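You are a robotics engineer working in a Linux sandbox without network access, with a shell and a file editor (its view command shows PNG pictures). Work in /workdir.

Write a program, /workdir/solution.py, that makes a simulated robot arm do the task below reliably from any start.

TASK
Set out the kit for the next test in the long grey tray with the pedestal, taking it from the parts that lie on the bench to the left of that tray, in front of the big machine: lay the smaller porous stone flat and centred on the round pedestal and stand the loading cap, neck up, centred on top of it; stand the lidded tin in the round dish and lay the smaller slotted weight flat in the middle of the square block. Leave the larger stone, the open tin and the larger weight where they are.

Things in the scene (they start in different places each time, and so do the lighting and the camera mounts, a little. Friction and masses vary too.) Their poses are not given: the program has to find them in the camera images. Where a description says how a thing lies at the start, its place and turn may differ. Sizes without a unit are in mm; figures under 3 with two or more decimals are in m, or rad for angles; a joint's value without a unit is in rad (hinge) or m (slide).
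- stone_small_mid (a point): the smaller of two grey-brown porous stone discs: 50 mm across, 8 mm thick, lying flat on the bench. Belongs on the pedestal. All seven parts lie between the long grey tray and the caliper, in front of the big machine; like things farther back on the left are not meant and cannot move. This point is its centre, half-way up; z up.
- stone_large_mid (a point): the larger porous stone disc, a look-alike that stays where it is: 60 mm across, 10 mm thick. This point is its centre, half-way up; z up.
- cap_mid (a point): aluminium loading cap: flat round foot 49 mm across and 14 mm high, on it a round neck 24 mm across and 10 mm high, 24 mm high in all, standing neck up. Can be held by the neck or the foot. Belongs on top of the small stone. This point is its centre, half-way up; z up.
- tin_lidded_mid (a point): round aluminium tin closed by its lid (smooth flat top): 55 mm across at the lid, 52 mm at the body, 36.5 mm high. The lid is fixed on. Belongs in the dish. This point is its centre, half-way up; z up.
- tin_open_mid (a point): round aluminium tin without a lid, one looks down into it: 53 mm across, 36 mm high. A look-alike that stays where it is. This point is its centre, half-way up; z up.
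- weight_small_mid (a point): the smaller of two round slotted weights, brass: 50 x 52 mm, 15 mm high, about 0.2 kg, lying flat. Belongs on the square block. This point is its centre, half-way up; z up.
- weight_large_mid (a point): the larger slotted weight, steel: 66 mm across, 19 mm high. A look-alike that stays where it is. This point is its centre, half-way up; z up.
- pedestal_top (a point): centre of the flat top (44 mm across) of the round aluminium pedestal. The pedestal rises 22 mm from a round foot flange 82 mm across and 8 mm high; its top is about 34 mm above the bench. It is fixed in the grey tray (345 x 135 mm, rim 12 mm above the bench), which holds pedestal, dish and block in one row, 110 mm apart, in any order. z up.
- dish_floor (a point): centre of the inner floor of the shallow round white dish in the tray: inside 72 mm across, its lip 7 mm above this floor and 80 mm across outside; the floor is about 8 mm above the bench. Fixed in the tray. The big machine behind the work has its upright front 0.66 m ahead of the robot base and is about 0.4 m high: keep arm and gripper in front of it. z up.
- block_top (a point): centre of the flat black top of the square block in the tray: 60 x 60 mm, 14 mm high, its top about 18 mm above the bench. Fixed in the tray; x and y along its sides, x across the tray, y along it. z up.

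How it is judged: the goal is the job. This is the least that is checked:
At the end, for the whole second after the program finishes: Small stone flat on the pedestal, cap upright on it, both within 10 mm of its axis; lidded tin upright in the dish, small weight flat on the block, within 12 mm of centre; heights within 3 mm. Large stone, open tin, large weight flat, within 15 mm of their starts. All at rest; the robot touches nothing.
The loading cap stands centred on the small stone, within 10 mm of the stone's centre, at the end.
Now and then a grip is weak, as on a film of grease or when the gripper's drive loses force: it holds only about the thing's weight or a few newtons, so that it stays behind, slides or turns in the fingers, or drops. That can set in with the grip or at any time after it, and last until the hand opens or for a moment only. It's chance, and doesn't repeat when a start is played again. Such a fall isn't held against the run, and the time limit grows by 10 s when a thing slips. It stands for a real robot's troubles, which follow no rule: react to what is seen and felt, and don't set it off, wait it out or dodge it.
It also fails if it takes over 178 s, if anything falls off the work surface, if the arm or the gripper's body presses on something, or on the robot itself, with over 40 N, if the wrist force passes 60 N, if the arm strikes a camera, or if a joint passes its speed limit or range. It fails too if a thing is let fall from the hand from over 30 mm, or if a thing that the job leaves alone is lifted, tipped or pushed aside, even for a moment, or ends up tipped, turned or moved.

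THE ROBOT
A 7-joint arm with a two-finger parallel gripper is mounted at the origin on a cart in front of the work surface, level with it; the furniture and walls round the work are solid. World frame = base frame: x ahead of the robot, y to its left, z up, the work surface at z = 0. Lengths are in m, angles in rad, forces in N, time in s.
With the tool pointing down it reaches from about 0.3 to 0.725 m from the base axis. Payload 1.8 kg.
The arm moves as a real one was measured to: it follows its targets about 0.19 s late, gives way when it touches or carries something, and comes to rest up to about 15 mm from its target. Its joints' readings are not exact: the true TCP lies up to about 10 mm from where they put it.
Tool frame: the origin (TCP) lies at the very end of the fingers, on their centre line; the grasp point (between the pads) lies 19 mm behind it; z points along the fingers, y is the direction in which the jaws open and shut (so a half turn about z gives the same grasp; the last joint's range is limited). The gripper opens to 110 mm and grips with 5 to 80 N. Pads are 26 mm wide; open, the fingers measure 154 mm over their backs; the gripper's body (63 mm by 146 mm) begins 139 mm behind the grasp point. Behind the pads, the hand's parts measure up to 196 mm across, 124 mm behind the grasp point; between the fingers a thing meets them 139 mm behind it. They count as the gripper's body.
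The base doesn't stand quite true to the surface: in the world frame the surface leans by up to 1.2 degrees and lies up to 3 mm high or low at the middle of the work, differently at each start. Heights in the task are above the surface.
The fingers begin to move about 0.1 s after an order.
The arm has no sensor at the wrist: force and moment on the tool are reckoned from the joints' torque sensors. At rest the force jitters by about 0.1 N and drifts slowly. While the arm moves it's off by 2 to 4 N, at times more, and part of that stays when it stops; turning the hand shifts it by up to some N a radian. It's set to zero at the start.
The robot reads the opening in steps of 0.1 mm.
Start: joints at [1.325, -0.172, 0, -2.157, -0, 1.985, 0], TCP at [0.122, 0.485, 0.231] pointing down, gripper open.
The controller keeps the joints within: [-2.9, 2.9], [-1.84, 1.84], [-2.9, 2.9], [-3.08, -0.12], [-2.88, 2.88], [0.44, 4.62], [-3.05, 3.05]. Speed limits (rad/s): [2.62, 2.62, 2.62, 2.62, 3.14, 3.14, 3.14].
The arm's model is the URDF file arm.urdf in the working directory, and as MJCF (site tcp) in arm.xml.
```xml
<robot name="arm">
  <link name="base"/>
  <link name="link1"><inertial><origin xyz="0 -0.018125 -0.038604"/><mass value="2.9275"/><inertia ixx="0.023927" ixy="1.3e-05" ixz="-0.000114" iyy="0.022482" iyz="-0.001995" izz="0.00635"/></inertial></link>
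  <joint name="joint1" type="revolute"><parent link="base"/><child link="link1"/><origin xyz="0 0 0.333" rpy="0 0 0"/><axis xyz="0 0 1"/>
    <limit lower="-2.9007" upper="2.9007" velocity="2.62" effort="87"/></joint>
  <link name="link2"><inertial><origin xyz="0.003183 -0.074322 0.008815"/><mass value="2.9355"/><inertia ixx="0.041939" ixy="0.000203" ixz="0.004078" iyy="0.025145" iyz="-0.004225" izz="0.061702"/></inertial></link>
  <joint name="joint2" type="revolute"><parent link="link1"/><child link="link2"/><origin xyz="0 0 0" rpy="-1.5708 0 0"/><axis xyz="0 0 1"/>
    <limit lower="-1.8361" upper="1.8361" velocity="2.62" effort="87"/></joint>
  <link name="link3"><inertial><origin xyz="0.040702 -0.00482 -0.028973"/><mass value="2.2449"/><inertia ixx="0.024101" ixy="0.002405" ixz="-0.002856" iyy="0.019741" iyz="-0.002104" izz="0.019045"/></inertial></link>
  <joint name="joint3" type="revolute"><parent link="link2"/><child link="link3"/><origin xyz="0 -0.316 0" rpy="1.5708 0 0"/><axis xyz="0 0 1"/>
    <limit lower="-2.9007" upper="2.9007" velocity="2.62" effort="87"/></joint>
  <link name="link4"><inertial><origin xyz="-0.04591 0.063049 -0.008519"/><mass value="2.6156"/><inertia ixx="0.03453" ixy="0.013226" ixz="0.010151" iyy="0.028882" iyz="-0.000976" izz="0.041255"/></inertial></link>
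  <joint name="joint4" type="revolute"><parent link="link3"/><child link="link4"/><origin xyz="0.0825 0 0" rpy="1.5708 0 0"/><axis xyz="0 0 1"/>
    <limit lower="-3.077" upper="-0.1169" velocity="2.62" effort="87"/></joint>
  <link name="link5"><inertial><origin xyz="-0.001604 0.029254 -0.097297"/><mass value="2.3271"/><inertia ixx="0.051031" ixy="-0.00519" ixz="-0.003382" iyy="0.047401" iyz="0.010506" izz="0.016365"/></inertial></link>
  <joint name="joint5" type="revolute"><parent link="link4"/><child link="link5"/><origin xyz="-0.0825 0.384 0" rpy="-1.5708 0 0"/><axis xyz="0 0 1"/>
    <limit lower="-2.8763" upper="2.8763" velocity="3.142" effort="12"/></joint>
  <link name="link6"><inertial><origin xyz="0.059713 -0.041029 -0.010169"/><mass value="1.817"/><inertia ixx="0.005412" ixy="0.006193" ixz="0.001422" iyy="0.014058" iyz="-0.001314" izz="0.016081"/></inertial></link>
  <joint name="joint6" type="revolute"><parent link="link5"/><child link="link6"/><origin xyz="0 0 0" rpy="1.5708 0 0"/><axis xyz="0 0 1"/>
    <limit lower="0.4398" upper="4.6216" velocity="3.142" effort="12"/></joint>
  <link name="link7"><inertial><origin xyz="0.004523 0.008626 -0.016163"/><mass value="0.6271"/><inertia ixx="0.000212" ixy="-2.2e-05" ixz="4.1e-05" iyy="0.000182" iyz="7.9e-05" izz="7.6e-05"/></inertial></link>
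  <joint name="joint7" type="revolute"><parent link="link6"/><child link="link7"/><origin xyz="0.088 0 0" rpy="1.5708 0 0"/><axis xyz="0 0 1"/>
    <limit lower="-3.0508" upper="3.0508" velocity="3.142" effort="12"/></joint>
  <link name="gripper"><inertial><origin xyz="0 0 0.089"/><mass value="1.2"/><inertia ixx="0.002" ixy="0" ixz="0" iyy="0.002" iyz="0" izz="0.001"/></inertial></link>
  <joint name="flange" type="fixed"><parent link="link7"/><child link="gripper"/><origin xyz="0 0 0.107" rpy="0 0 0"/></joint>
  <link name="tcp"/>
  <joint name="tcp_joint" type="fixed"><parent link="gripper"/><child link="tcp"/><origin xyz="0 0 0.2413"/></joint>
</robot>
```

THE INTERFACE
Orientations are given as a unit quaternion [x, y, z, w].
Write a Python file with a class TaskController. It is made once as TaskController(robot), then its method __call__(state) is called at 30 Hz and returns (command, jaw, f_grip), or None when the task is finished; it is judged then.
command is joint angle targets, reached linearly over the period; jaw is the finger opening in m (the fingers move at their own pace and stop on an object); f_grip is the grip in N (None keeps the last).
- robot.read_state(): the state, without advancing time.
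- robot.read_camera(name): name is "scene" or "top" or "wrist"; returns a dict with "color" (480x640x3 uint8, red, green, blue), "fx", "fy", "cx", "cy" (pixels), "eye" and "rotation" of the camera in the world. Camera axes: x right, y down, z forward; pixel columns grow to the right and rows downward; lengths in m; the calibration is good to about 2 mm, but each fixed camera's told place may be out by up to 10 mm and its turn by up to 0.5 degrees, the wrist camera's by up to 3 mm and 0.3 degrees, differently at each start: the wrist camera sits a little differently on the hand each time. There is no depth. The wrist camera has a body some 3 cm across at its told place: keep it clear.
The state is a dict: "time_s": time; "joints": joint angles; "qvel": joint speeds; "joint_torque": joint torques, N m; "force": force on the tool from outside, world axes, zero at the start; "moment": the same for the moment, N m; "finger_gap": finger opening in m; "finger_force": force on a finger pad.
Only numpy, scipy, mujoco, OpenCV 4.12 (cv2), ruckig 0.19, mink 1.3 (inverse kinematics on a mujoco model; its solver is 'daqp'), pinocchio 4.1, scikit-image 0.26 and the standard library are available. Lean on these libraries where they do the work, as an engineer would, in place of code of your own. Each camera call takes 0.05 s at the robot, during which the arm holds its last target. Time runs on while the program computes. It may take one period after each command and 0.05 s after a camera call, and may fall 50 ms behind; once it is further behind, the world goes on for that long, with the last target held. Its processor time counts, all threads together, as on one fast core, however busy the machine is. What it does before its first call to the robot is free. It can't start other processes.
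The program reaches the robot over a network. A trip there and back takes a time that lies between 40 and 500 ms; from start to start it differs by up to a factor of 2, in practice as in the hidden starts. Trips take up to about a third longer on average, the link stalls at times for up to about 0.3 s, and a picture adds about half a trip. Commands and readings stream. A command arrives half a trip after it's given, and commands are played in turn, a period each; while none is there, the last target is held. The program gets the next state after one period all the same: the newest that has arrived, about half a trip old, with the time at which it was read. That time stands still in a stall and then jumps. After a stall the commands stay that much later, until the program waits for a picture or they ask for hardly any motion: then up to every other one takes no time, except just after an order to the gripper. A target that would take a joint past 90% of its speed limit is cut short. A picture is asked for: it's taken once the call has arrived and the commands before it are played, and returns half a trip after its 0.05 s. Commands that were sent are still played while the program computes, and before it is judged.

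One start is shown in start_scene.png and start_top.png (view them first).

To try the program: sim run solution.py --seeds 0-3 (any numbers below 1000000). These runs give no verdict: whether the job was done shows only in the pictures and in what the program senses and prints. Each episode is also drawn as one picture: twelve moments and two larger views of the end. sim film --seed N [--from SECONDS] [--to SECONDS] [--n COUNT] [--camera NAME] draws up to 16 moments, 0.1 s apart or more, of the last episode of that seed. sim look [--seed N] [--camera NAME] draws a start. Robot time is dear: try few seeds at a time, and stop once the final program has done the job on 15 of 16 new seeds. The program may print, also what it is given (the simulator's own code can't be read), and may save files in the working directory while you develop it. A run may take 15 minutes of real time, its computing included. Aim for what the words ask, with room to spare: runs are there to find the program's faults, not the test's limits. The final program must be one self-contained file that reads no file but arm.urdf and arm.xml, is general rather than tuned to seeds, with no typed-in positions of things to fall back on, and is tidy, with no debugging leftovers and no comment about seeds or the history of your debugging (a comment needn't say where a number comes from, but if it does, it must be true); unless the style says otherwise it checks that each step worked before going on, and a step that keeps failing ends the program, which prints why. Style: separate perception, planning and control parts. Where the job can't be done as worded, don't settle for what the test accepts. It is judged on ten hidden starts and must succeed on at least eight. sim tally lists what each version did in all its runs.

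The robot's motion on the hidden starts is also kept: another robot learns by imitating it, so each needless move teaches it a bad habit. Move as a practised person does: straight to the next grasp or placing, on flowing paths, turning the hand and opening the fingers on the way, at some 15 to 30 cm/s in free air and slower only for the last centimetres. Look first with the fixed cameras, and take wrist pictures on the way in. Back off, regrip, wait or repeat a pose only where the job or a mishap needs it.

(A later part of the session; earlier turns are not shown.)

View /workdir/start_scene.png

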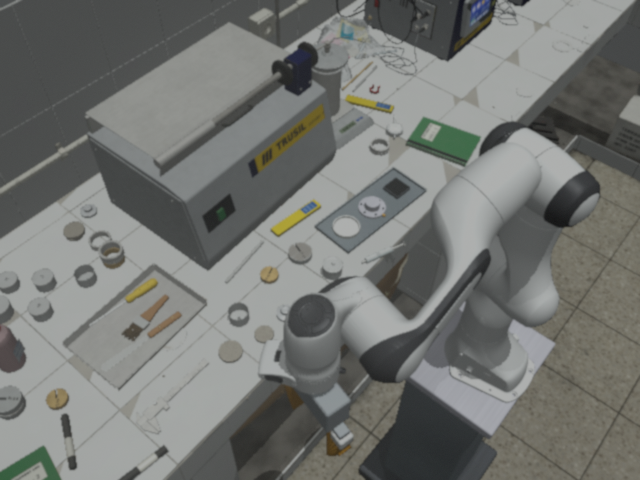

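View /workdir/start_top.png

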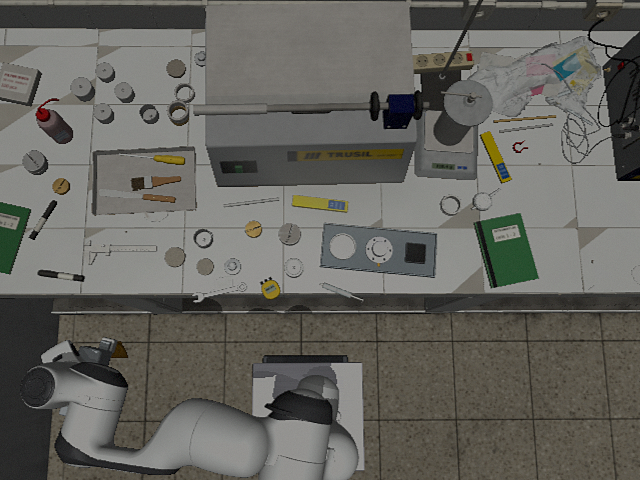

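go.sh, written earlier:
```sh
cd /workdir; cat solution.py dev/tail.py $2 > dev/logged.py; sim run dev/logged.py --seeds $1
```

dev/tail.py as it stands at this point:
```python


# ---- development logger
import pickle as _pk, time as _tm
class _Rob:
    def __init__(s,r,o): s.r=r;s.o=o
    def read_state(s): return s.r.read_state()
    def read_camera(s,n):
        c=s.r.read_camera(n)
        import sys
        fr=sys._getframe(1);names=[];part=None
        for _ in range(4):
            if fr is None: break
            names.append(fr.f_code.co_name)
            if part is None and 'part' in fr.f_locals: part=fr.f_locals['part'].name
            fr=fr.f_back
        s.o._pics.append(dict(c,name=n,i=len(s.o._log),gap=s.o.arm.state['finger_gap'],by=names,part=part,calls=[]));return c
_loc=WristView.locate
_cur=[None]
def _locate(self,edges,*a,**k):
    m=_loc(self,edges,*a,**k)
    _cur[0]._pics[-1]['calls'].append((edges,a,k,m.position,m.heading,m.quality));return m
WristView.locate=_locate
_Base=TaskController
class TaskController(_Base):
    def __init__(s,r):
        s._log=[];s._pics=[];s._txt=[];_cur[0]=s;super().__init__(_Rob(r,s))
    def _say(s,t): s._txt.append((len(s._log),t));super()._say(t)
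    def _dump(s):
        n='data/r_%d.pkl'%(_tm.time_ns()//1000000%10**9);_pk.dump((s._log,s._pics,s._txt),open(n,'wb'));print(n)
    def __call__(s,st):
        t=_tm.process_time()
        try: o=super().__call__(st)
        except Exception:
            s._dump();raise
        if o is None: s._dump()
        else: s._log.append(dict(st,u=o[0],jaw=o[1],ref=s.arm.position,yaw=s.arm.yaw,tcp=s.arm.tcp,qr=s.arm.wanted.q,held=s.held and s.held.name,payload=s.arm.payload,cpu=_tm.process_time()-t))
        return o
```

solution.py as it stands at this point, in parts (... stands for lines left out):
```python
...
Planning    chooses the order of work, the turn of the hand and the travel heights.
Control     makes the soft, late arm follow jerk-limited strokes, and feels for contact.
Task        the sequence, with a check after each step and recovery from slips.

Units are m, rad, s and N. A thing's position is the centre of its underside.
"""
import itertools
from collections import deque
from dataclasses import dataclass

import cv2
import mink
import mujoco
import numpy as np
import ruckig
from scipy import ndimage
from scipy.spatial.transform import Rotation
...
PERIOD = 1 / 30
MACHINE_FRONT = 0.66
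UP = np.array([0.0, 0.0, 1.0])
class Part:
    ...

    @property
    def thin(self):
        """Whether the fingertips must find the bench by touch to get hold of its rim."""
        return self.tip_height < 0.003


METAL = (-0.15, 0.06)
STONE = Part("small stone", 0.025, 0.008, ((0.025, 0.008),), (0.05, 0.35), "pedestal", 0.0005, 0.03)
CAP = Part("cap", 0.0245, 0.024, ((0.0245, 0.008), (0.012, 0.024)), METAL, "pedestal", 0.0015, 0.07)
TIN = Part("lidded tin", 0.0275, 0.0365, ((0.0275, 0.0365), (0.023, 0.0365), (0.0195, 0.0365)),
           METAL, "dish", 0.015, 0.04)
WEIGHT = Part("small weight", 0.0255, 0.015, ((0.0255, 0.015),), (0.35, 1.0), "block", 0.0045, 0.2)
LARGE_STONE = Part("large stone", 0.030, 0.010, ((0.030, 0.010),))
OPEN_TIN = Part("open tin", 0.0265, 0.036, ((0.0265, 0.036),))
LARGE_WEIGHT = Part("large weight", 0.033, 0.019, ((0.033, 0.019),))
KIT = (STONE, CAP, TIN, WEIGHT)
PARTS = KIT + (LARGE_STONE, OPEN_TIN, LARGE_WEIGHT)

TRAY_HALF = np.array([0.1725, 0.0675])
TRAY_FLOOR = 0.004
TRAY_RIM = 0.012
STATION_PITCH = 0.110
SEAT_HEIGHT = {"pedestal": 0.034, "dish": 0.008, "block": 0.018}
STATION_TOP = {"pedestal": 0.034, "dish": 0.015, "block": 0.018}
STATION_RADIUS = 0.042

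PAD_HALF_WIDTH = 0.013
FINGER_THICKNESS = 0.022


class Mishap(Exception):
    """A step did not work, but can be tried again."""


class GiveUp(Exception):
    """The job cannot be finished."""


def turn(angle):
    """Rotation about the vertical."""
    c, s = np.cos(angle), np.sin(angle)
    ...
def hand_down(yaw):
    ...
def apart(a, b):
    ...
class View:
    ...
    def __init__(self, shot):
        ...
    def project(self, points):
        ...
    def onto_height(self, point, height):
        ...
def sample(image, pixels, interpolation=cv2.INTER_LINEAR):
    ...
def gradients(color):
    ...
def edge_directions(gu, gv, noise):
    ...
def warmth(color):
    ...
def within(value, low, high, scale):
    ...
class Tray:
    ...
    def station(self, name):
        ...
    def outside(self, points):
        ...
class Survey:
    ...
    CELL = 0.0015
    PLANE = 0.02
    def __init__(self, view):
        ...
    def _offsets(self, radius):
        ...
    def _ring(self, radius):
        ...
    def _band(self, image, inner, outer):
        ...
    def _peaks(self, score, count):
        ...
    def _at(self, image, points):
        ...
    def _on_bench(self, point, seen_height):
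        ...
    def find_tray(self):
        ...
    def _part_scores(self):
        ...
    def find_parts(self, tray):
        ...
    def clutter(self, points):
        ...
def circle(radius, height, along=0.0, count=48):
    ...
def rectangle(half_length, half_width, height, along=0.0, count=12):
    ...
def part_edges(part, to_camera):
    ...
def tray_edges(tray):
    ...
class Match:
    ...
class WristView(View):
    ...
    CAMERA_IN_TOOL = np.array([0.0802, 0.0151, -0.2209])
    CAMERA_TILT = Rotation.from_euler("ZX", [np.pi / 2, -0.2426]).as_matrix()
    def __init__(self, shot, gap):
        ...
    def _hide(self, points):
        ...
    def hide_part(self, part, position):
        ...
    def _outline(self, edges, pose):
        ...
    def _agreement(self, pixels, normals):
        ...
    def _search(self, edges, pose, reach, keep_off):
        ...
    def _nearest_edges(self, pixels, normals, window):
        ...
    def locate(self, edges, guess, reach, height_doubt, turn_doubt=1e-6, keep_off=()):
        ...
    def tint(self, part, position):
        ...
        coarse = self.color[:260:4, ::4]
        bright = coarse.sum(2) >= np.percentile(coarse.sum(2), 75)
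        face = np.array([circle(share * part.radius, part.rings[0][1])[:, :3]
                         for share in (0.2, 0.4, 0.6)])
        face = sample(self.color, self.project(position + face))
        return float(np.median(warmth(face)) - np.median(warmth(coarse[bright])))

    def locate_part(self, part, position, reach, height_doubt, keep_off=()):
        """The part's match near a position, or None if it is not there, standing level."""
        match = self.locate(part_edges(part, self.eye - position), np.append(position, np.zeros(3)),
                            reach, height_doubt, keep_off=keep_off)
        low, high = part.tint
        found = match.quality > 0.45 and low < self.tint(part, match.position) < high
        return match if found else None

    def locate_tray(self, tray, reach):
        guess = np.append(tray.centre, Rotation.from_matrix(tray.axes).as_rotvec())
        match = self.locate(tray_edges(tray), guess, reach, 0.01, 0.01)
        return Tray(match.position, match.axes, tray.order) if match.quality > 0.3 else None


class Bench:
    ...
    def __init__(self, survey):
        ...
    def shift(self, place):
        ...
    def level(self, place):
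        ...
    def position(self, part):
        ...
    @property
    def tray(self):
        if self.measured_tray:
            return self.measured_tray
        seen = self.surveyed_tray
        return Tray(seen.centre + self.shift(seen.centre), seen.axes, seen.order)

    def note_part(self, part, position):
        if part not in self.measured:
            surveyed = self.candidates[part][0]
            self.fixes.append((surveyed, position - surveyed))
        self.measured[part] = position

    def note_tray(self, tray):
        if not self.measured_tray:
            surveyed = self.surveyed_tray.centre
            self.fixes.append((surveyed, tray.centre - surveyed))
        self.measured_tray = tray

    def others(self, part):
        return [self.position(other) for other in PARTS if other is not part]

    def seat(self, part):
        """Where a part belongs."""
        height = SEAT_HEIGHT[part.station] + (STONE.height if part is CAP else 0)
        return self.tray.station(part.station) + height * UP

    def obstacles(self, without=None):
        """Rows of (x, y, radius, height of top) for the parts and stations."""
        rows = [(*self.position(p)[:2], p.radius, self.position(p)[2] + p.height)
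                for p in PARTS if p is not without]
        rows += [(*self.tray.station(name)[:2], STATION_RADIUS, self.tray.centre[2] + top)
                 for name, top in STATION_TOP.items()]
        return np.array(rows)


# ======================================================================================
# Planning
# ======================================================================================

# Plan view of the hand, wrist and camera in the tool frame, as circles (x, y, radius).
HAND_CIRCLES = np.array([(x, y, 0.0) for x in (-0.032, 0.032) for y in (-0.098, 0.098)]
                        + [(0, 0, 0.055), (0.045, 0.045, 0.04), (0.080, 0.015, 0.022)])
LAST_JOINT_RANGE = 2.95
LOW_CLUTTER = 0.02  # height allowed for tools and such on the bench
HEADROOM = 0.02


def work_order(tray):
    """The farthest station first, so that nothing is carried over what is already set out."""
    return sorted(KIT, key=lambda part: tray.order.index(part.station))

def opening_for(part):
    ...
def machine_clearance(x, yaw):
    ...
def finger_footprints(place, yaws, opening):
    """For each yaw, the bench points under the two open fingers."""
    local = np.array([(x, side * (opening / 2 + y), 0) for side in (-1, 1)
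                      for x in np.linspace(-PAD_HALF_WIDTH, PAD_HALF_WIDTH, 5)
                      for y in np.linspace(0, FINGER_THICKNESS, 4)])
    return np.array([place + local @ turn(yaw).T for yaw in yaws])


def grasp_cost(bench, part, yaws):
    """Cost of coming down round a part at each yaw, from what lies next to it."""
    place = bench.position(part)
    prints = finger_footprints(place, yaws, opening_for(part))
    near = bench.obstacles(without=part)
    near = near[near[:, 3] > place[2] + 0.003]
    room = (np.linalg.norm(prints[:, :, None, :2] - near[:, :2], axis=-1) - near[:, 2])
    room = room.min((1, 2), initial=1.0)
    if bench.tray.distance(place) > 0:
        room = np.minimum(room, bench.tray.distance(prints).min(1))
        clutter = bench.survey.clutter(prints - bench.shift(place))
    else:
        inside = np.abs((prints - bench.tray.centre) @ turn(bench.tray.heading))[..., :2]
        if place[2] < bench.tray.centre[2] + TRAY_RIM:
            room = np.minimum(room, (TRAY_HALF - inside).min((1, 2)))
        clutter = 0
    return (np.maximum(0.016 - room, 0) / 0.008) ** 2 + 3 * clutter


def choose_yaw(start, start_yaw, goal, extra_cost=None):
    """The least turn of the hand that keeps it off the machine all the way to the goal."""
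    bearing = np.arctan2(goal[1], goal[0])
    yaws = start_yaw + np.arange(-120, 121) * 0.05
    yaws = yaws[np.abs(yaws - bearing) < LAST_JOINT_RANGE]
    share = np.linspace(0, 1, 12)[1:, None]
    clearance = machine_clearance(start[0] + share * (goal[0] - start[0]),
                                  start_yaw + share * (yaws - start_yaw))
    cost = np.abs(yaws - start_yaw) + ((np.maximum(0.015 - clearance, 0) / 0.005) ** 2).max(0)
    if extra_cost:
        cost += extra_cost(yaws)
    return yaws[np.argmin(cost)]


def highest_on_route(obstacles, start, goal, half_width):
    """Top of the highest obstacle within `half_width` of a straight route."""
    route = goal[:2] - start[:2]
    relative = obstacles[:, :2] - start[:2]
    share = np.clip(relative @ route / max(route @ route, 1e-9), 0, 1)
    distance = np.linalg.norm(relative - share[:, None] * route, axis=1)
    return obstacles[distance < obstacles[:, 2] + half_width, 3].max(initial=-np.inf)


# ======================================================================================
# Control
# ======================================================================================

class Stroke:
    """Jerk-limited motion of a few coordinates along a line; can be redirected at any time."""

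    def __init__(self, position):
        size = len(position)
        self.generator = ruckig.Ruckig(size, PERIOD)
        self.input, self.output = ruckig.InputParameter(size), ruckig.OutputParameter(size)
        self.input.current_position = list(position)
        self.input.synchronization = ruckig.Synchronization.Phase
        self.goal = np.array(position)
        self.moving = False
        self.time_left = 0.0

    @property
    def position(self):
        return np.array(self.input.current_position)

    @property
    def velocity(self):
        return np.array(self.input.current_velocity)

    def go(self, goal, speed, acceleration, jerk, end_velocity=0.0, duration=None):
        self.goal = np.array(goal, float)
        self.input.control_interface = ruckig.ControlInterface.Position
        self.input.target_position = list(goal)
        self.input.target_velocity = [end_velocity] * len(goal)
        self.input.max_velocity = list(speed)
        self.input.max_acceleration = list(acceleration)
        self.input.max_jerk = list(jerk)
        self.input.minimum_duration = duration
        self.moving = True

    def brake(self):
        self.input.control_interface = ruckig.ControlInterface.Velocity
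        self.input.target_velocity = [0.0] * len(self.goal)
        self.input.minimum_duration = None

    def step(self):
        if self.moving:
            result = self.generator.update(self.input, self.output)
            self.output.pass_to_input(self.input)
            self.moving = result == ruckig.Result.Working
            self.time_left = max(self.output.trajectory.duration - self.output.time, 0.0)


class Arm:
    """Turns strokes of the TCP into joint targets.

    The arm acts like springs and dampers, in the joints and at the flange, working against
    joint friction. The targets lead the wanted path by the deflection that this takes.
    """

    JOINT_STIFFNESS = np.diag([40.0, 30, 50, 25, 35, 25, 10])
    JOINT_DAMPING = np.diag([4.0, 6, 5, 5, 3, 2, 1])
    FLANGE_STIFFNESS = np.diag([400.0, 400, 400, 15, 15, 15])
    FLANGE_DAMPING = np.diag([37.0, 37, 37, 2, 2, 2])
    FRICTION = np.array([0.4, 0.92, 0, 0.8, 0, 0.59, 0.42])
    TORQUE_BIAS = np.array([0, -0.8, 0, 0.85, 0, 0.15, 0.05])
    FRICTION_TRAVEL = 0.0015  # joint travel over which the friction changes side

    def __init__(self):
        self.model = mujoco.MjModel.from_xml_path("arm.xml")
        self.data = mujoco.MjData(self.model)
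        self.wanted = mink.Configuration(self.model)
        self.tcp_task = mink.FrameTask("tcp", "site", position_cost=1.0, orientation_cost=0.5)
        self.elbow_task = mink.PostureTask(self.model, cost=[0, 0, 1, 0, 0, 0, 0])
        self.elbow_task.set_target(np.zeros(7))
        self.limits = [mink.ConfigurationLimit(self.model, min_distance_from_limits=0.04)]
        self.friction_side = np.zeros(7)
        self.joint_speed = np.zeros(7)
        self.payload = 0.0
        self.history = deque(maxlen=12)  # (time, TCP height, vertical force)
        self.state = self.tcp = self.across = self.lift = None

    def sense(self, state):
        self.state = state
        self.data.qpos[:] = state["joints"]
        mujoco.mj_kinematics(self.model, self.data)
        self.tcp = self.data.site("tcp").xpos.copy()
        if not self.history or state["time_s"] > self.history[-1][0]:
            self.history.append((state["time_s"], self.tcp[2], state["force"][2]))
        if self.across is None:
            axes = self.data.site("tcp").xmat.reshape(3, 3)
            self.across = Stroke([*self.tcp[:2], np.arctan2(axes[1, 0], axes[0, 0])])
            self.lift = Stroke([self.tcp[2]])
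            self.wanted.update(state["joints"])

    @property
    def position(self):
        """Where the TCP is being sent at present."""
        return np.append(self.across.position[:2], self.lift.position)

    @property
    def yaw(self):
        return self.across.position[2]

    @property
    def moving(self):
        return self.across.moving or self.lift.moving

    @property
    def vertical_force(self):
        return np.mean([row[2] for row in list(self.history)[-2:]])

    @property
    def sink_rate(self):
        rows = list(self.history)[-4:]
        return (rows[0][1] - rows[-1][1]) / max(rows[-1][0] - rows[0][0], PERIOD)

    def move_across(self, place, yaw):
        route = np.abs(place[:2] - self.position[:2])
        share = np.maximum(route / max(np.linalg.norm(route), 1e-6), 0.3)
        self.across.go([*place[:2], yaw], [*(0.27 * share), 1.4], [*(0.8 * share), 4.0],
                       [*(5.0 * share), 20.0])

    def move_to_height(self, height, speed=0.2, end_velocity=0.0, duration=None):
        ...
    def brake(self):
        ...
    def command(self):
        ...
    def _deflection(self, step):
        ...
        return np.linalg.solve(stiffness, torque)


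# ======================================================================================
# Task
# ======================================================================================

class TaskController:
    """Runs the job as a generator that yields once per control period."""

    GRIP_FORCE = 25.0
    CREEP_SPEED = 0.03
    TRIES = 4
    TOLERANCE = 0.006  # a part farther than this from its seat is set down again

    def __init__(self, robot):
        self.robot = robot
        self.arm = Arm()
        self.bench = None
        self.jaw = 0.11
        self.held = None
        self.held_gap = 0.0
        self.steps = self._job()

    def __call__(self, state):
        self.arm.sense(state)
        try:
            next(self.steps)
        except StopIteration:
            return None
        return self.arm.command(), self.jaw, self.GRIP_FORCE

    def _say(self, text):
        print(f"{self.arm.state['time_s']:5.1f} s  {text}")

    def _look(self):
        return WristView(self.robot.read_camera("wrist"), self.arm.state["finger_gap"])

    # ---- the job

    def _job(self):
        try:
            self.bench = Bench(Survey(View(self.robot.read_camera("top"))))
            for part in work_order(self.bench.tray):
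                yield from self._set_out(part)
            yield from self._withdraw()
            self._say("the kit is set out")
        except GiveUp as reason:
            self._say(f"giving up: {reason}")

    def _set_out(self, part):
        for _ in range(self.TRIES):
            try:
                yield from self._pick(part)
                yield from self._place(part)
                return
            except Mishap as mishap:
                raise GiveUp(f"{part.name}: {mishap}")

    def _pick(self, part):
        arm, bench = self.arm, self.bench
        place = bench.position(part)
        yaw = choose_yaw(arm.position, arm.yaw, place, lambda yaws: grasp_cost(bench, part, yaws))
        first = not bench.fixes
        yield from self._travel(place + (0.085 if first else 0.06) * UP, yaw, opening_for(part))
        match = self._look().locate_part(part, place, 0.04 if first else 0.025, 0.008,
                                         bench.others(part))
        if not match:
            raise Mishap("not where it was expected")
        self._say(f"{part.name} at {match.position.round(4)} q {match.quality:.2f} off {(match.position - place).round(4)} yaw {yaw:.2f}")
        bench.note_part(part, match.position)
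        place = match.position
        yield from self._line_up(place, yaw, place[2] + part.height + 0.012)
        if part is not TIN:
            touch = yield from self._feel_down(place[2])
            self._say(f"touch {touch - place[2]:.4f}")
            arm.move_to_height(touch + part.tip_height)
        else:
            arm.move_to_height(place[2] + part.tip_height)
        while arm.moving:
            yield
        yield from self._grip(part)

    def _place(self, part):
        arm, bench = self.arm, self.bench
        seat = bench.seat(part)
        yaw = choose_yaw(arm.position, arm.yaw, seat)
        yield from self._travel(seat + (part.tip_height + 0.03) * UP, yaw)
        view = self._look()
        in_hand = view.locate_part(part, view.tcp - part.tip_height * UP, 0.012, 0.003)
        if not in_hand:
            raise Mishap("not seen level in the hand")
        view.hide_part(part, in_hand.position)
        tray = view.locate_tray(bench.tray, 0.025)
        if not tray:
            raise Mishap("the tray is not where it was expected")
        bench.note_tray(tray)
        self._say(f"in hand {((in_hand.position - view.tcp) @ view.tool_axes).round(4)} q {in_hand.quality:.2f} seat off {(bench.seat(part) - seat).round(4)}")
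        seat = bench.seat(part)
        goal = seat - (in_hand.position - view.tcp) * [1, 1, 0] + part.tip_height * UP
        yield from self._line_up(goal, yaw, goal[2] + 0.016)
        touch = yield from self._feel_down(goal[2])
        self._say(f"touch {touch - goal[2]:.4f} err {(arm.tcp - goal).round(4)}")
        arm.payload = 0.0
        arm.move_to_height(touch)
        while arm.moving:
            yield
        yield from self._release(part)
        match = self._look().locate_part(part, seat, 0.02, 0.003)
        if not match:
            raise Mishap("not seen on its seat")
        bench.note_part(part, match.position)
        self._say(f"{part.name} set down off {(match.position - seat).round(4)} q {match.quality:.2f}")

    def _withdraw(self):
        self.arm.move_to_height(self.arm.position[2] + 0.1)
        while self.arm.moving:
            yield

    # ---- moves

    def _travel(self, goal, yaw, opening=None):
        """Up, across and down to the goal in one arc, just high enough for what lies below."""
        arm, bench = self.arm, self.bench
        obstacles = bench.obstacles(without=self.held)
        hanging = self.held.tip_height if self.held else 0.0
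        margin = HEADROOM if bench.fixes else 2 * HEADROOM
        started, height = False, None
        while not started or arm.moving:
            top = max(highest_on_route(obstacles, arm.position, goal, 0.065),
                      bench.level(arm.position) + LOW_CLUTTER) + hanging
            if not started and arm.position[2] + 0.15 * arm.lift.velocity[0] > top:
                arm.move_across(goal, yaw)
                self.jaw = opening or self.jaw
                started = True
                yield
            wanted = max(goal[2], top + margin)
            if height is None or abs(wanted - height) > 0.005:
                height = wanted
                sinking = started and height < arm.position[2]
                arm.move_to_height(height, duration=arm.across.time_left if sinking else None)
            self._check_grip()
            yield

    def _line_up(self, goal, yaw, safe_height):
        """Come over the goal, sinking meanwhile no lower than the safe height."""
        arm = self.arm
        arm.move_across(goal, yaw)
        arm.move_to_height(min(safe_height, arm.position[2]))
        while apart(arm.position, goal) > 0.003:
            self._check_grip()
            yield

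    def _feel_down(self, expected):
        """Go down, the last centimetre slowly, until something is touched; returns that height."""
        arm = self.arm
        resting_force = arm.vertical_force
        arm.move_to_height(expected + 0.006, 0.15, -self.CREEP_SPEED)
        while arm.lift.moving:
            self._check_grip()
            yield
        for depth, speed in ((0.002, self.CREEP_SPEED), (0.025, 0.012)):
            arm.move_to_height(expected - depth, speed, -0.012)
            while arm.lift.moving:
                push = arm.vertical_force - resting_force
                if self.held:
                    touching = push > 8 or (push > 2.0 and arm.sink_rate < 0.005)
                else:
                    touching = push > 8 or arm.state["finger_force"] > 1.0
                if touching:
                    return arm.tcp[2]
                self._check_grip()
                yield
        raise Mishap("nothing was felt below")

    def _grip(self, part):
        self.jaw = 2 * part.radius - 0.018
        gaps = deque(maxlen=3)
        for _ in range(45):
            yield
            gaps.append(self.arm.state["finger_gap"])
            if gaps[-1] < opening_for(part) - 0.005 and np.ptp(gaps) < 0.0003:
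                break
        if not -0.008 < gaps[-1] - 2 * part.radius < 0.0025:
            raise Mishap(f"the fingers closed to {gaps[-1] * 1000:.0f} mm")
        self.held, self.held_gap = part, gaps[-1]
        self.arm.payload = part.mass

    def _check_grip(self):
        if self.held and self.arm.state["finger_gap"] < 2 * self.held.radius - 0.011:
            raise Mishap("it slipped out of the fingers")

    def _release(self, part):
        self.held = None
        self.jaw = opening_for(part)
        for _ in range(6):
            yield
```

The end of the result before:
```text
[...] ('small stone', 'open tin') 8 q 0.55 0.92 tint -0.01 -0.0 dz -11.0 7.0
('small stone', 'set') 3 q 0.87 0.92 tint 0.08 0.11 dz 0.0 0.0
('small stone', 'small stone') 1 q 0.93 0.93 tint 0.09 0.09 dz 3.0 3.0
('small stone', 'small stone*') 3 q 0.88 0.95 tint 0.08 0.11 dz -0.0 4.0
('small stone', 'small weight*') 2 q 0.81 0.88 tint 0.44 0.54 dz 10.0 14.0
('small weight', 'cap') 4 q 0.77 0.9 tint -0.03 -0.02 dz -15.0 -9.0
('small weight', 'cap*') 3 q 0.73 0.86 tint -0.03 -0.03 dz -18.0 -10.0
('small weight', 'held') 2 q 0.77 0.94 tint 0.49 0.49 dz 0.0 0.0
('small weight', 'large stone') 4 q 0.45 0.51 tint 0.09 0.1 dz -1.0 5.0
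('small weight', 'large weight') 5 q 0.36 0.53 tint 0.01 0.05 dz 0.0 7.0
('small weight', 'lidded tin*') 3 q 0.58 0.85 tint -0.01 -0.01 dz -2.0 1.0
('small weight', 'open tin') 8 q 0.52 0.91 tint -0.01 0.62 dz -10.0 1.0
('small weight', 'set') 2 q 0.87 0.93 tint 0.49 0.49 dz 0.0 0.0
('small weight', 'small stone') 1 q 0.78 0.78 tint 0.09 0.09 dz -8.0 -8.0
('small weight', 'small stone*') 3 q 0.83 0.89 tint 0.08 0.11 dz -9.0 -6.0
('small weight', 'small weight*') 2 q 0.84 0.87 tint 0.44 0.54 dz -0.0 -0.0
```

```bash
cd /workdir; python - <<'E'
s=open('solution.py').read()
def rep(a,b,n=1):
    global s
    assert s.count(a)>=1,a
    s=s.replace(a,b)
def block(start,end,new):
    global s
    a=s.index(start);b=s.index(end,a) if end else len(s);s=s[:a]+new+s[b:]
rep('0.025, 0.008, ((0.025, 0.008),), (0.05, 0.35), "pedestal", 0.0005, 0.03)','0.025, 0.008, ((0.0248, 0.008),), (0.045, 0.3), "pedestal", 0.0005, 0.03)')
rep('0.0255, 0.015, ((0.0255, 0.015),), (0.35, 1.0)','0.0255, 0.015, ((0.0249, 0.015),), (0.3, 0.9)')
rep('METAL = (-0.15, 0.06)','METAL = (-0.15, 0.045)')
rep('((0.0265, 0.036),))','((0.0265, 0.036), (0.0255, 0.001)))')
rep('''LARGE_WEIGHT)

TRAY''','''LARGE_WEIGHT)
LOOK_ALIKE = {STONE: LARGE_STONE, TIN: OPEN_TIN}

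TRAY''')
rep('''class GiveUp''','''class Lost(Mishap):
    """A part has to be looked for, beginning at `place`."""

    def __init__(self, reason, place):
        super().__init__(reason)
        self.place = place


class GiveUp''')
block('    def locate_part(','    def locate_tray','''    def _match_part(self, part, position, reach, height_doubt, keep_off=()):
        return self.locate(part_edges(part, self.eye - position), np.append(position, np.zeros(3)),
                           reach, height_doubt, keep_off=keep_off)

    def locate_part(self, part, position, reach, height_doubt, keep_off=()):
        """The part's match near a position, or None if it is not there, standing level."""
        match = self._match_part(part, position, reach, height_doubt, keep_off)
        low, high = part.tint
        found = match.quality > 0.5 and low < self.tint(part, match.position) < high
        return match if found else None

    def identify(self, part, position, reach, keep_off):
        """As `locate_part`, but the part must also fit better than its look-alike does."""
        match = self.locate_part(part, position, reach, 0.008, keep_off)
        if match and part in LOOK_ALIKE:
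            rival = self._match_part(LOOK_ALIKE[part], match.position, 0.008, 0.008)
            if rival.quality > match.quality:
                return None
        return match

    def search(self, part, place, keep_off):
        """Look widely round a place on the bench; the part may lie on top of something."""
        rough = [self._match_part(part, place + height * UP, 0.11, 0.008, keep_off)
                 for height in (0.002, 0.018, 0.038)]
        matches = [self.identify(part, match.position, 0.004, keep_off) for match in rough]
        return max(filter(None, matches), key=lambda match: match.quality, default=None)

''')
block('    def note_part','    def note_tray','''    def note_part(self, part, position):
        surveyed = self.candidates[part][0]
        if part not in self.measured and apart(position, self.position(part)) < 0.04:
            self.fixes.append((surveyed, position - surveyed))
        for other in PARTS:
            if other is not part and other not in self.measured and part not in self.measured:
                if apart(position, self.position(other)) < 0.03:  # the survey swapped the two
                    self.candidates[other].insert(0, surveyed)
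        self.measured[part] = position

''')
block('    def others','    def seat','''    def other_guesses(self, part):
        """Where else the survey thought a part might be."""
        if part in self.measured:
            return []
        return [place + self.shift(place) for place in self.candidates[part][1:]]

    def taken(self, part):
        """Places that a match for the part must keep off, since other parts lie there."""
        return [self.position(other) for other in PARTS
                if other is not part and (part in self.measured or other in self.measured)
                and not (part is CAP and other is STONE)]

    def raised(self, part):
        """Whether a part lies on something higher than the tray's floor."""
        place = self.position(part)
        below = self.obstacles(without=part)
        return bool((np.linalg.norm(below[:, :2] - place[:2], axis=1) < below[:, 2]).any())

''')
rep('''    def obstacles(self''','''    def offset(self, part):
        """How far a part is from the middle of its seat; the cap answers to the stone too."""
        place = self.position(part)
        return max(apart(place, self.seat(part)),
                   apart(place, self.position(STONE)) if part is CAP else 0.0)

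    def seated(self, part):
        return (self.offset(part) < CENTRING
                and abs(self.position(part)[2] - self.seat(part)[2]) < 0.008)

    def obstacles(self''')
rep('STATION_RADIUS = 0.042\n','STATION_RADIUS = 0.042\nCENTRING = 0.006  # a part farther than this from the middle of its seat is set down again\n')
block('def grasp_cost','def choose_yaw','''def grasp_cost(bench, part, yaws, blocked):
    """Cost of coming down round a part at each yaw, from what lies next to it."""
    place = bench.position(part)
    prints = finger_footprints(place, yaws, opening_for(part))
    near = bench.obstacles(without=part)
    near = near[near[:, 3] > place[2] + part.tip_height + 0.002]
    room = np.linalg.norm(prints[:, :, None, :2] - near[:, :2], axis=-1) - near[:, 2]
    room = np.minimum(room.min((1, 2), initial=1.0), np.abs(bench.tray.outside(prints)).min(1))
    cost = (np.maximum(0.016 - room, 0) / 0.008) ** 2
    if bench.tray.outside(place) > 0:
        cost += 3 * bench.survey.clutter(prints - bench.shift(place))
    for yaw in blocked:
        cost += 5 * np.cos(yaws - yaw) ** 4
    return cost


def search_places(bench, part, first):
    """Where to look for a lost part: at the likeliest place, at other guesses, then round about."""
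    around = [first + step for step in 0.11 * np.array([(0, -1, 0), (0, 1, 0), (-0.7, 0, 0)])]
    for x, y, _ in [first] + bench.other_guesses(part) + around:
        place = np.array([min(x, MACHINE_FRONT - 0.08), y, 0.0])
        place *= min(1.0, REACH / np.linalg.norm(place))
        yield place + bench.level(place) * UP


''')
rep('LAST_JOINT_RANGE = 2.95\n','LAST_JOINT_RANGE = 2.95\nREACH = 0.72\n')
rep('[0.4, 0.92, 0, 0.8, 0, 0.59, 0.42]','[0.65, 1.0, 0, 0.72, 0, 0.6, 0.4]')
rep('[0, -0.8, 0, 0.85, 0, 0.15, 0.05]','[0.3, -0.95, 0, 0.88, 0, 0.17, 0.02]')
block('class TaskController',None,'''class TaskController:
    """Runs the job as a generator that yields once per control period."""

    FIRM_GRIP, LIGHT_GRIP = 25.0, 5.0
    CREEP_SPEED, TOUCH_SPEED = 0.03, 0.012
    FULLY_OPEN = 0.11
    TRIES = 4

    def __init__(self, robot):
        self.robot = robot
        self.arm = Arm()
        self.bench = None
        self.jaw, self.grip = self.FULLY_OPEN, self.FIRM_GRIP
        self.held = None
        self.done = set()
        self.lost = {}                             # part -> where to begin looking for it
        self.blocked = {part: [] for part in KIT}  # yaws at which a finger met something
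        self.steps = self._job()

    def __call__(self, state):
        self.arm.sense(state)
        try:
            next(self.steps)
        except StopIteration:
            return None
        return self.arm.command(), self.jaw, self.grip

    def _say(self, text):
        print(f"{self.arm.state['time_s']:5.1f} s  {text}")

    def _look(self, gap):
        return WristView(self.robot.read_camera("wrist"), gap)

    # ---- the job

    def _job(self):
        try:
            self.bench = Bench(Survey(View(self.robot.read_camera("top"))))
            order, failures = work_order(self.bench.tray), Counter()
            while waiting := [part for part in order if part not in self.done]:
                part = waiting[0]
                try:
                    yield from self._set_out(part)
                except Mishap as mishap:
                    self._say(f"{part.name}: {mishap}")
                    yield from self._recover(part, mishap)
                    failures[part] += 1
                    if failures[part] == self.TRIES:
                        raise GiveUp(f"the {part.name} failed {self.TRIES} times") from None
            self._say("the kit is set out")
        except GiveUp as reason:
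            self._say(f"giving up: {reason}")
        if not self.held:
            self.arm.move_to_height(self.arm.position[2] + 0.08)
            yield from self._finish_moving()

    def _set_out(self, part):
        if part in self.lost:
            yield from self._find(part)
            return
        yield from self._pick(part)
        yield from self._place(part)
        self.done.add(part)

    def _pick(self, part):
        arm, bench = self.arm, self.bench

        def best_yaw():
            return choose_yaw(arm.position, arm.yaw, bench.position(part),
                              lambda yaws: grasp_cost(bench, part, yaws, self.blocked[part]))

        place, yaw = bench.position(part), best_yaw()
        hover, reach = (0.06, 0.025) if bench.fixes else (0.085, 0.04)
        yield from self._travel(place + hover * UP, yaw, opening_for(part))
        match = self._look(self.jaw).identify(part, place, reach, bench.taken(part))
        if not match:
            raise Lost("not seen where it was expected", place)
        place = match.position
        bench.note_part(part, place)
        if machine_clearance(place[0], yaw) < 0.008:
            yaw = best_yaw()
        yield from self._line_up(place, yaw, place[2] + part.height + 0.012)
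        yield from self._straddle(part, place[2])
        yield from self._close_on(part)

    def _place(self, part):
        arm, bench = self.arm, self.bench
        yaw = choose_yaw(arm.position, arm.yaw, bench.seat(part))
        for hover in (0.03, 0.08):
            yield from self._travel(bench.seat(part) + (part.tip_height + hover) * UP, yaw)
            view = self._look(arm.state["finger_gap"])
            carried = view.tcp - part.tip_height * UP
            if match := view.locate_part(part, carried, 0.012, 0.001):
                carried = match.position
            view.hide_part(part, carried)
            if tray := view.locate_tray(bench.tray, 0.02 + hover / 4):
                break
        else:
            raise GiveUp("the wrist camera does not find the tray")
        bench.note_tray(tray)
        seat = bench.seat(part)
        if part is CAP:
            seat[:2] = (seat[:2] + bench.position(STONE)[:2]) / 2
        goal = seat + (view.tcp - carried) * [1, 1, 0] + part.tip_height * UP
        yield from self._line_up(goal, yaw, goal[2] + 0.016)
        yield from self._set_down(goal[2])
        yield from self._open_from(part)
        match = self._look(self.jaw).locate_part(part, seat, 0.015, 0.002)
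        if not match:
            raise Lost("not seen lying flat on its seat", seat)
        bench.note_part(part, match.position)
        if not bench.seated(part):
            raise Mishap(f"it came to lie {bench.offset(part) * 1000:.0f} mm off centre")
        self._say(f"{part.name} set down {bench.offset(part) * 1000:.1f} mm off centre")

    # ---- mishaps

    def _recover(self, part, mishap):
        """Stop and free the hand, ready for another try."""
        self.arm.brake()
        if isinstance(mishap, Lost):
            self.lost[part] = mishap.place
        yield from self._open_from(part)
        yield from self._finish_moving()

    def _find(self, part):
        """Look for a lost part, and see whether it upset anything that was set out."""
        arm, bench = self.arm, self.bench
        first = self.lost.pop(part)
        for place in search_places(bench, part, first):
            yaw = choose_yaw(arm.position, arm.yaw, place)
            yield from self._travel(place + 0.11 * UP, yaw, self.FULLY_OPEN)
            view = self._look(self.jaw)
            if match := view.search(part, place, bench.taken(part)):
                break
        else:
            raise GiveUp(f"the {part.name} is nowhere to be seen standing level")
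        bench.note_part(part, match.position)
        self._say(f"{part.name} found {apart(match.position, first) * 1000:.0f} mm from there")
        for other in list(self.done):
            was = bench.position(other)
            if apart(was, first) < 0.07 and apart(was, match.position) > 0.02:
                seen = view.locate_part(other, was, 0.012, 0.003)
                if seen:
                    bench.note_part(other, seen.position)
                else:
                    self.lost[other] = was
                if not (seen and bench.seated(other)):
                    self.done.remove(other)
        if bench.seated(part):
            self.done.add(part)

    def _check_grip(self):
        if self.held and self.arm.state["finger_gap"] < 2 * self.held.radius - 0.013:
            raise Lost("it slipped from the fingers", self.arm.tcp + 0.05 * self.arm.tcp_velocity)

    # ---- moves

    def _finish_moving(self, early=0.0):
        """Let the strokes run out, or until `early` seconds before their end."""
        arm = self.arm
        yield
        while arm.moving and max(arm.across.time_left, arm.lift.time_left) >= early:
            self._check_grip()
            yield

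    def _travel(self, goal, yaw, opening=None):
        """Up, across and down to the goal in one arc, just high enough for what lies below."""
        arm, bench = self.arm, self.bench
        obstacles = bench.obstacles(without=self.held)
        hanging = self.held.tip_height if self.held else 0.0
        headroom = HEADROOM if bench.fixes else 2 * HEADROOM
        started, height = False, None
        while not started or arm.moving:
            top = hanging + max(highest_on_route(obstacles, arm.position, goal, 0.065),
                                bench.level(arm.position) + LOW_CLUTTER)
            if not started and arm.position[2] + 0.15 * arm.lift.velocity[0] > top:
                arm.move_across(goal, yaw)
                self.jaw = opening or self.jaw
                started = True
                yield
            wanted = max(goal[2], top + headroom)
            if height is None or abs(wanted - height) > 0.005:
                height = wanted
                sinking = started and height < arm.position[2]
                arm.move_to_height(height, duration=arm.across.time_left if sinking else None)
            self._check_grip()
            yield

    def _line_up(self, goal, yaw, safe_height):
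        """Come over the goal, sinking meanwhile no lower than the safe height."""
        arm = self.arm
        arm.move_across(goal, yaw)
        if abs(yaw - arm.yaw) < 0.1:
            arm.move_to_height(min(safe_height, arm.position[2]))
        while apart(arm.position, goal) > 0.003 or abs(yaw - arm.yaw) > 0.05:
            self._check_grip()
            yield

    def _feel_down(self, expected, overtravel, touching):
        """Go down, the last centimetre slowly; returns the height of a touch, or None."""
        arm = self.arm
        for height, speed, end_speed in ((expected + 0.008, 0.15, self.CREEP_SPEED),
                                         (expected - 0.001, self.CREEP_SPEED, self.TOUCH_SPEED),
                                         (expected - overtravel, self.TOUCH_SPEED, 0.0)):
            if arm.position[2] > height + (0.002 if end_speed else 0):
                arm.move_to_height(height, speed, -end_speed)
                while arm.lift.moving:
                    if touching():
                        return arm.tcp[2]
                    self._check_grip()
                    yield
        for _ in range(20):  # the arm is still catching up
            if touching():
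                return arm.tcp[2]
            if arm.tcp[2] < arm.position[2] + 0.0005:
                break
            yield
        return None

    def _straddle(self, part, base):
        """Lower the open fingers round a part, to the height at which they hold it."""
        arm = self.arm

        def touching():
            return arm.state["finger_force"] > 1.0

        if part.thin and not self.bench.raised(part):
            touch = yield from self._feel_down(base, 0.015, touching)
            if touch is None:
                raise Lost("the bench was not felt beside it", self.bench.position(part))
        else:
            arm.move_to_height(base + max(part.tip_height, 0.002), 0.15)
            while arm.lift.moving and not touching():
                yield
            touch = arm.tcp[2] if touching() else None
        if touch is not None:
            if touch > base + 0.010:
                self.blocked[part].append(arm.yaw)
                raise Mishap("a finger came down on something")
            arm.move_to_height(touch + part.tip_height)
            yield from self._finish_moving(early=0.1)

    def _close_on(self, part):
        width = 2 * part.radius
        self.jaw = width - 0.020
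        gaps = deque(maxlen=2)
        for _ in range(60):
            yield
            gaps.append(self.arm.state["finger_gap"])
            stopped = self.arm.state["finger_force"] > 0.9 * self.grip or gaps[-1] < width + 0.002
            if stopped and np.ptp(gaps) < 0.0003 and self.arm.fresh:
                break
        if not width - 0.012 < gaps[-1] < width + 0.002:  # the pads give by some 5 mm
            raise Lost(f"the fingers closed to {gaps[-1] * 1000:.0f} mm", self.bench.position(part))
        self.held = part
        self.arm.payload = part.mass

    def _set_down(self, expected):
        """Lower the held part until its seat bears it, then take the pressure off."""
        arm = self.arm
        resting = arm.vertical_force

        def pressing(force):
            push = arm.vertical_force - resting
            return push > 9 or (push > force and arm.tcp_velocity[2] > -0.005)

        touch = yield from self._feel_down(expected, 0.007, lambda: pressing(2.0))
        if touch is not None and touch > expected + 0.009:
            self._say(f"{self.held.name} hangs low or askew: letting it settle in a light grip")
            self.grip = self.LIGHT_GRIP
            arm.move_to_height(touch - 0.004)
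            for _ in range(15):
                yield
            touch = yield from self._feel_down(expected, 0.003, lambda: pressing(5.0))
        arm.payload = 0.0
        if touch is not None:  # a weak grip lets the part slide up, and no touch is felt
            arm.move_to_height(touch + 0.0005)
            yield from self._finish_moving(early=0.07)

    def _open_from(self, part):
        self.held, self.arm.payload = None, 0.0
        self.jaw, self.grip = max(self.jaw, opening_for(part)), self.FIRM_GRIP
        for _ in range(6):
            yield
''')
rep('from collections import deque','from collections import Counter, deque')
rep('deque(maxlen=12)  # (time, TCP height, vertical force)','deque(maxlen=4)  # (time, TCP position, vertical force)\n        self.fresh = False              # whether the last state was newer than the one before')
rep('''        if not self.history or state["time_s"] > self.history[-1][0]:
            self.history.append((state["time_s"], self.tcp[2], state["force"][2]))''','''        self.fresh = not self.history or state["time_s"] > self.history[-1][0]
        if self.fresh:
            self.history.append((state["time_s"], self.tcp, state["force"][2]))''')
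block('    def sink_rate','    def move_across','''    def tcp_velocity(self):
        first, last = self.history[0], self.history[-1]
        return (last[1] - first[1]) / max(last[0] - first[0], PERIOD)

''')
open('solution.py','w').write(s)
t=open('dev/tail.py').read().replace("m.position,m.heading,m.quality","m.position,Rotation.from_matrix(m.axes).as_rotvec(),m.quality")
open('dev/tail.py','w').write(t)
E
bash dev/go.sh 2-5
```

```text
seed 2: ran (47.38 s, 0.48 s of it while the program computed)
  peaks (forces smoothed over 0.04 s; joint_speed as a share of its limit): {'wrist_N': 6.47, 'joint_speed': 0.26}
  printed:
      9.6 s  lidded tin set down 0.5 mm off centre
     20.9 s  small stone set down 1.6 mm off centre
     31.7 s  cap set down 2.8 mm off centre
     36.4 s  small weight: it slipped from the fingers
     38.0 s  small weight found 3 mm from there
     44.6 s  small weight set down 1.7 mm off centre
     44.6 s  the kit is set out
    data/r_214892059.pkl
seed 3: ran (36.25 s, 0.29 s of it while the program computed)
  peaks (forces smoothed over 0.04 s; joint_speed as a share of its limit): {'wrist_N': 6.12, 'joint_speed': 0.25}
  printed:
     10.2 s  small stone set down 3.5 mm off centre
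     18.9 s  cap set down 2.8 mm off centre
     26.1 s  lidded tin set down 0.3 mm off centre
     33.7 s  small weight set down 1.1 mm off centre
     33.7 s  the kit is set out
    data/r_214878209.pkl
seed 4: ran (26.02 s, 5.82 s of it while the program computed)
  peaks (forces smoothed over 0.04 s; joint_speed as a share of its limit): {'wrist_N': 1.81, 'joint_speed': 0.45}
  printed:
      2.7 s  lidded tin: not seen where it was expected
     16.1 s  lidded tin found 21 mm from there
     18.0 s  lidded tin: not seen where it was expected
     19.2 s  lidded tin found 3 mm from there
     20.7 s  lidded tin: not seen where it was expected
     21.8 s  lidded tin found 0 mm from there
     23.3 s  lidded tin: not seen where it was expected
     23.8 s  giving up: the lidded tin failed 4 times
    data/r_214870010.pkl
seed 5: ran (42.67 s, 2.36 s of it while the program computed)
  peaks (forces smoothed over 0.04 s; joint_speed as a share of its limit): {'wrist_N': 6.09, 'joint_speed': 0.33}
  printed:
      9.2 s  small weight set down 2.0 mm off centre
     17.6 s  small stone set down 3.9 mm off centre
     20.6 s  cap: not seen where it was expected
     25.5 s  cap found 239 mm from there
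     29.8 s  cap: the bench was not felt beside it
     30.9 s  cap found 6 mm from there
     35.2 s  cap: the bench was not felt beside it
     36.2 s  cap found 7 mm from there
     40.2 s  cap: the bench was not felt beside it
     40.4 s  giving up: the cap failed 4 times
    data/r_214880414.pkl
seed 2 drawn, picture: /workdir/pics/film_13_2.png
seed 3 drawn, picture: /workdir/pics/film_13_3.png
seed 4 drawn, picture: /workdir/pics/film_13_4.png
seed 5 drawn, picture: /workdir/pics/film_13_5.png
4 run
```

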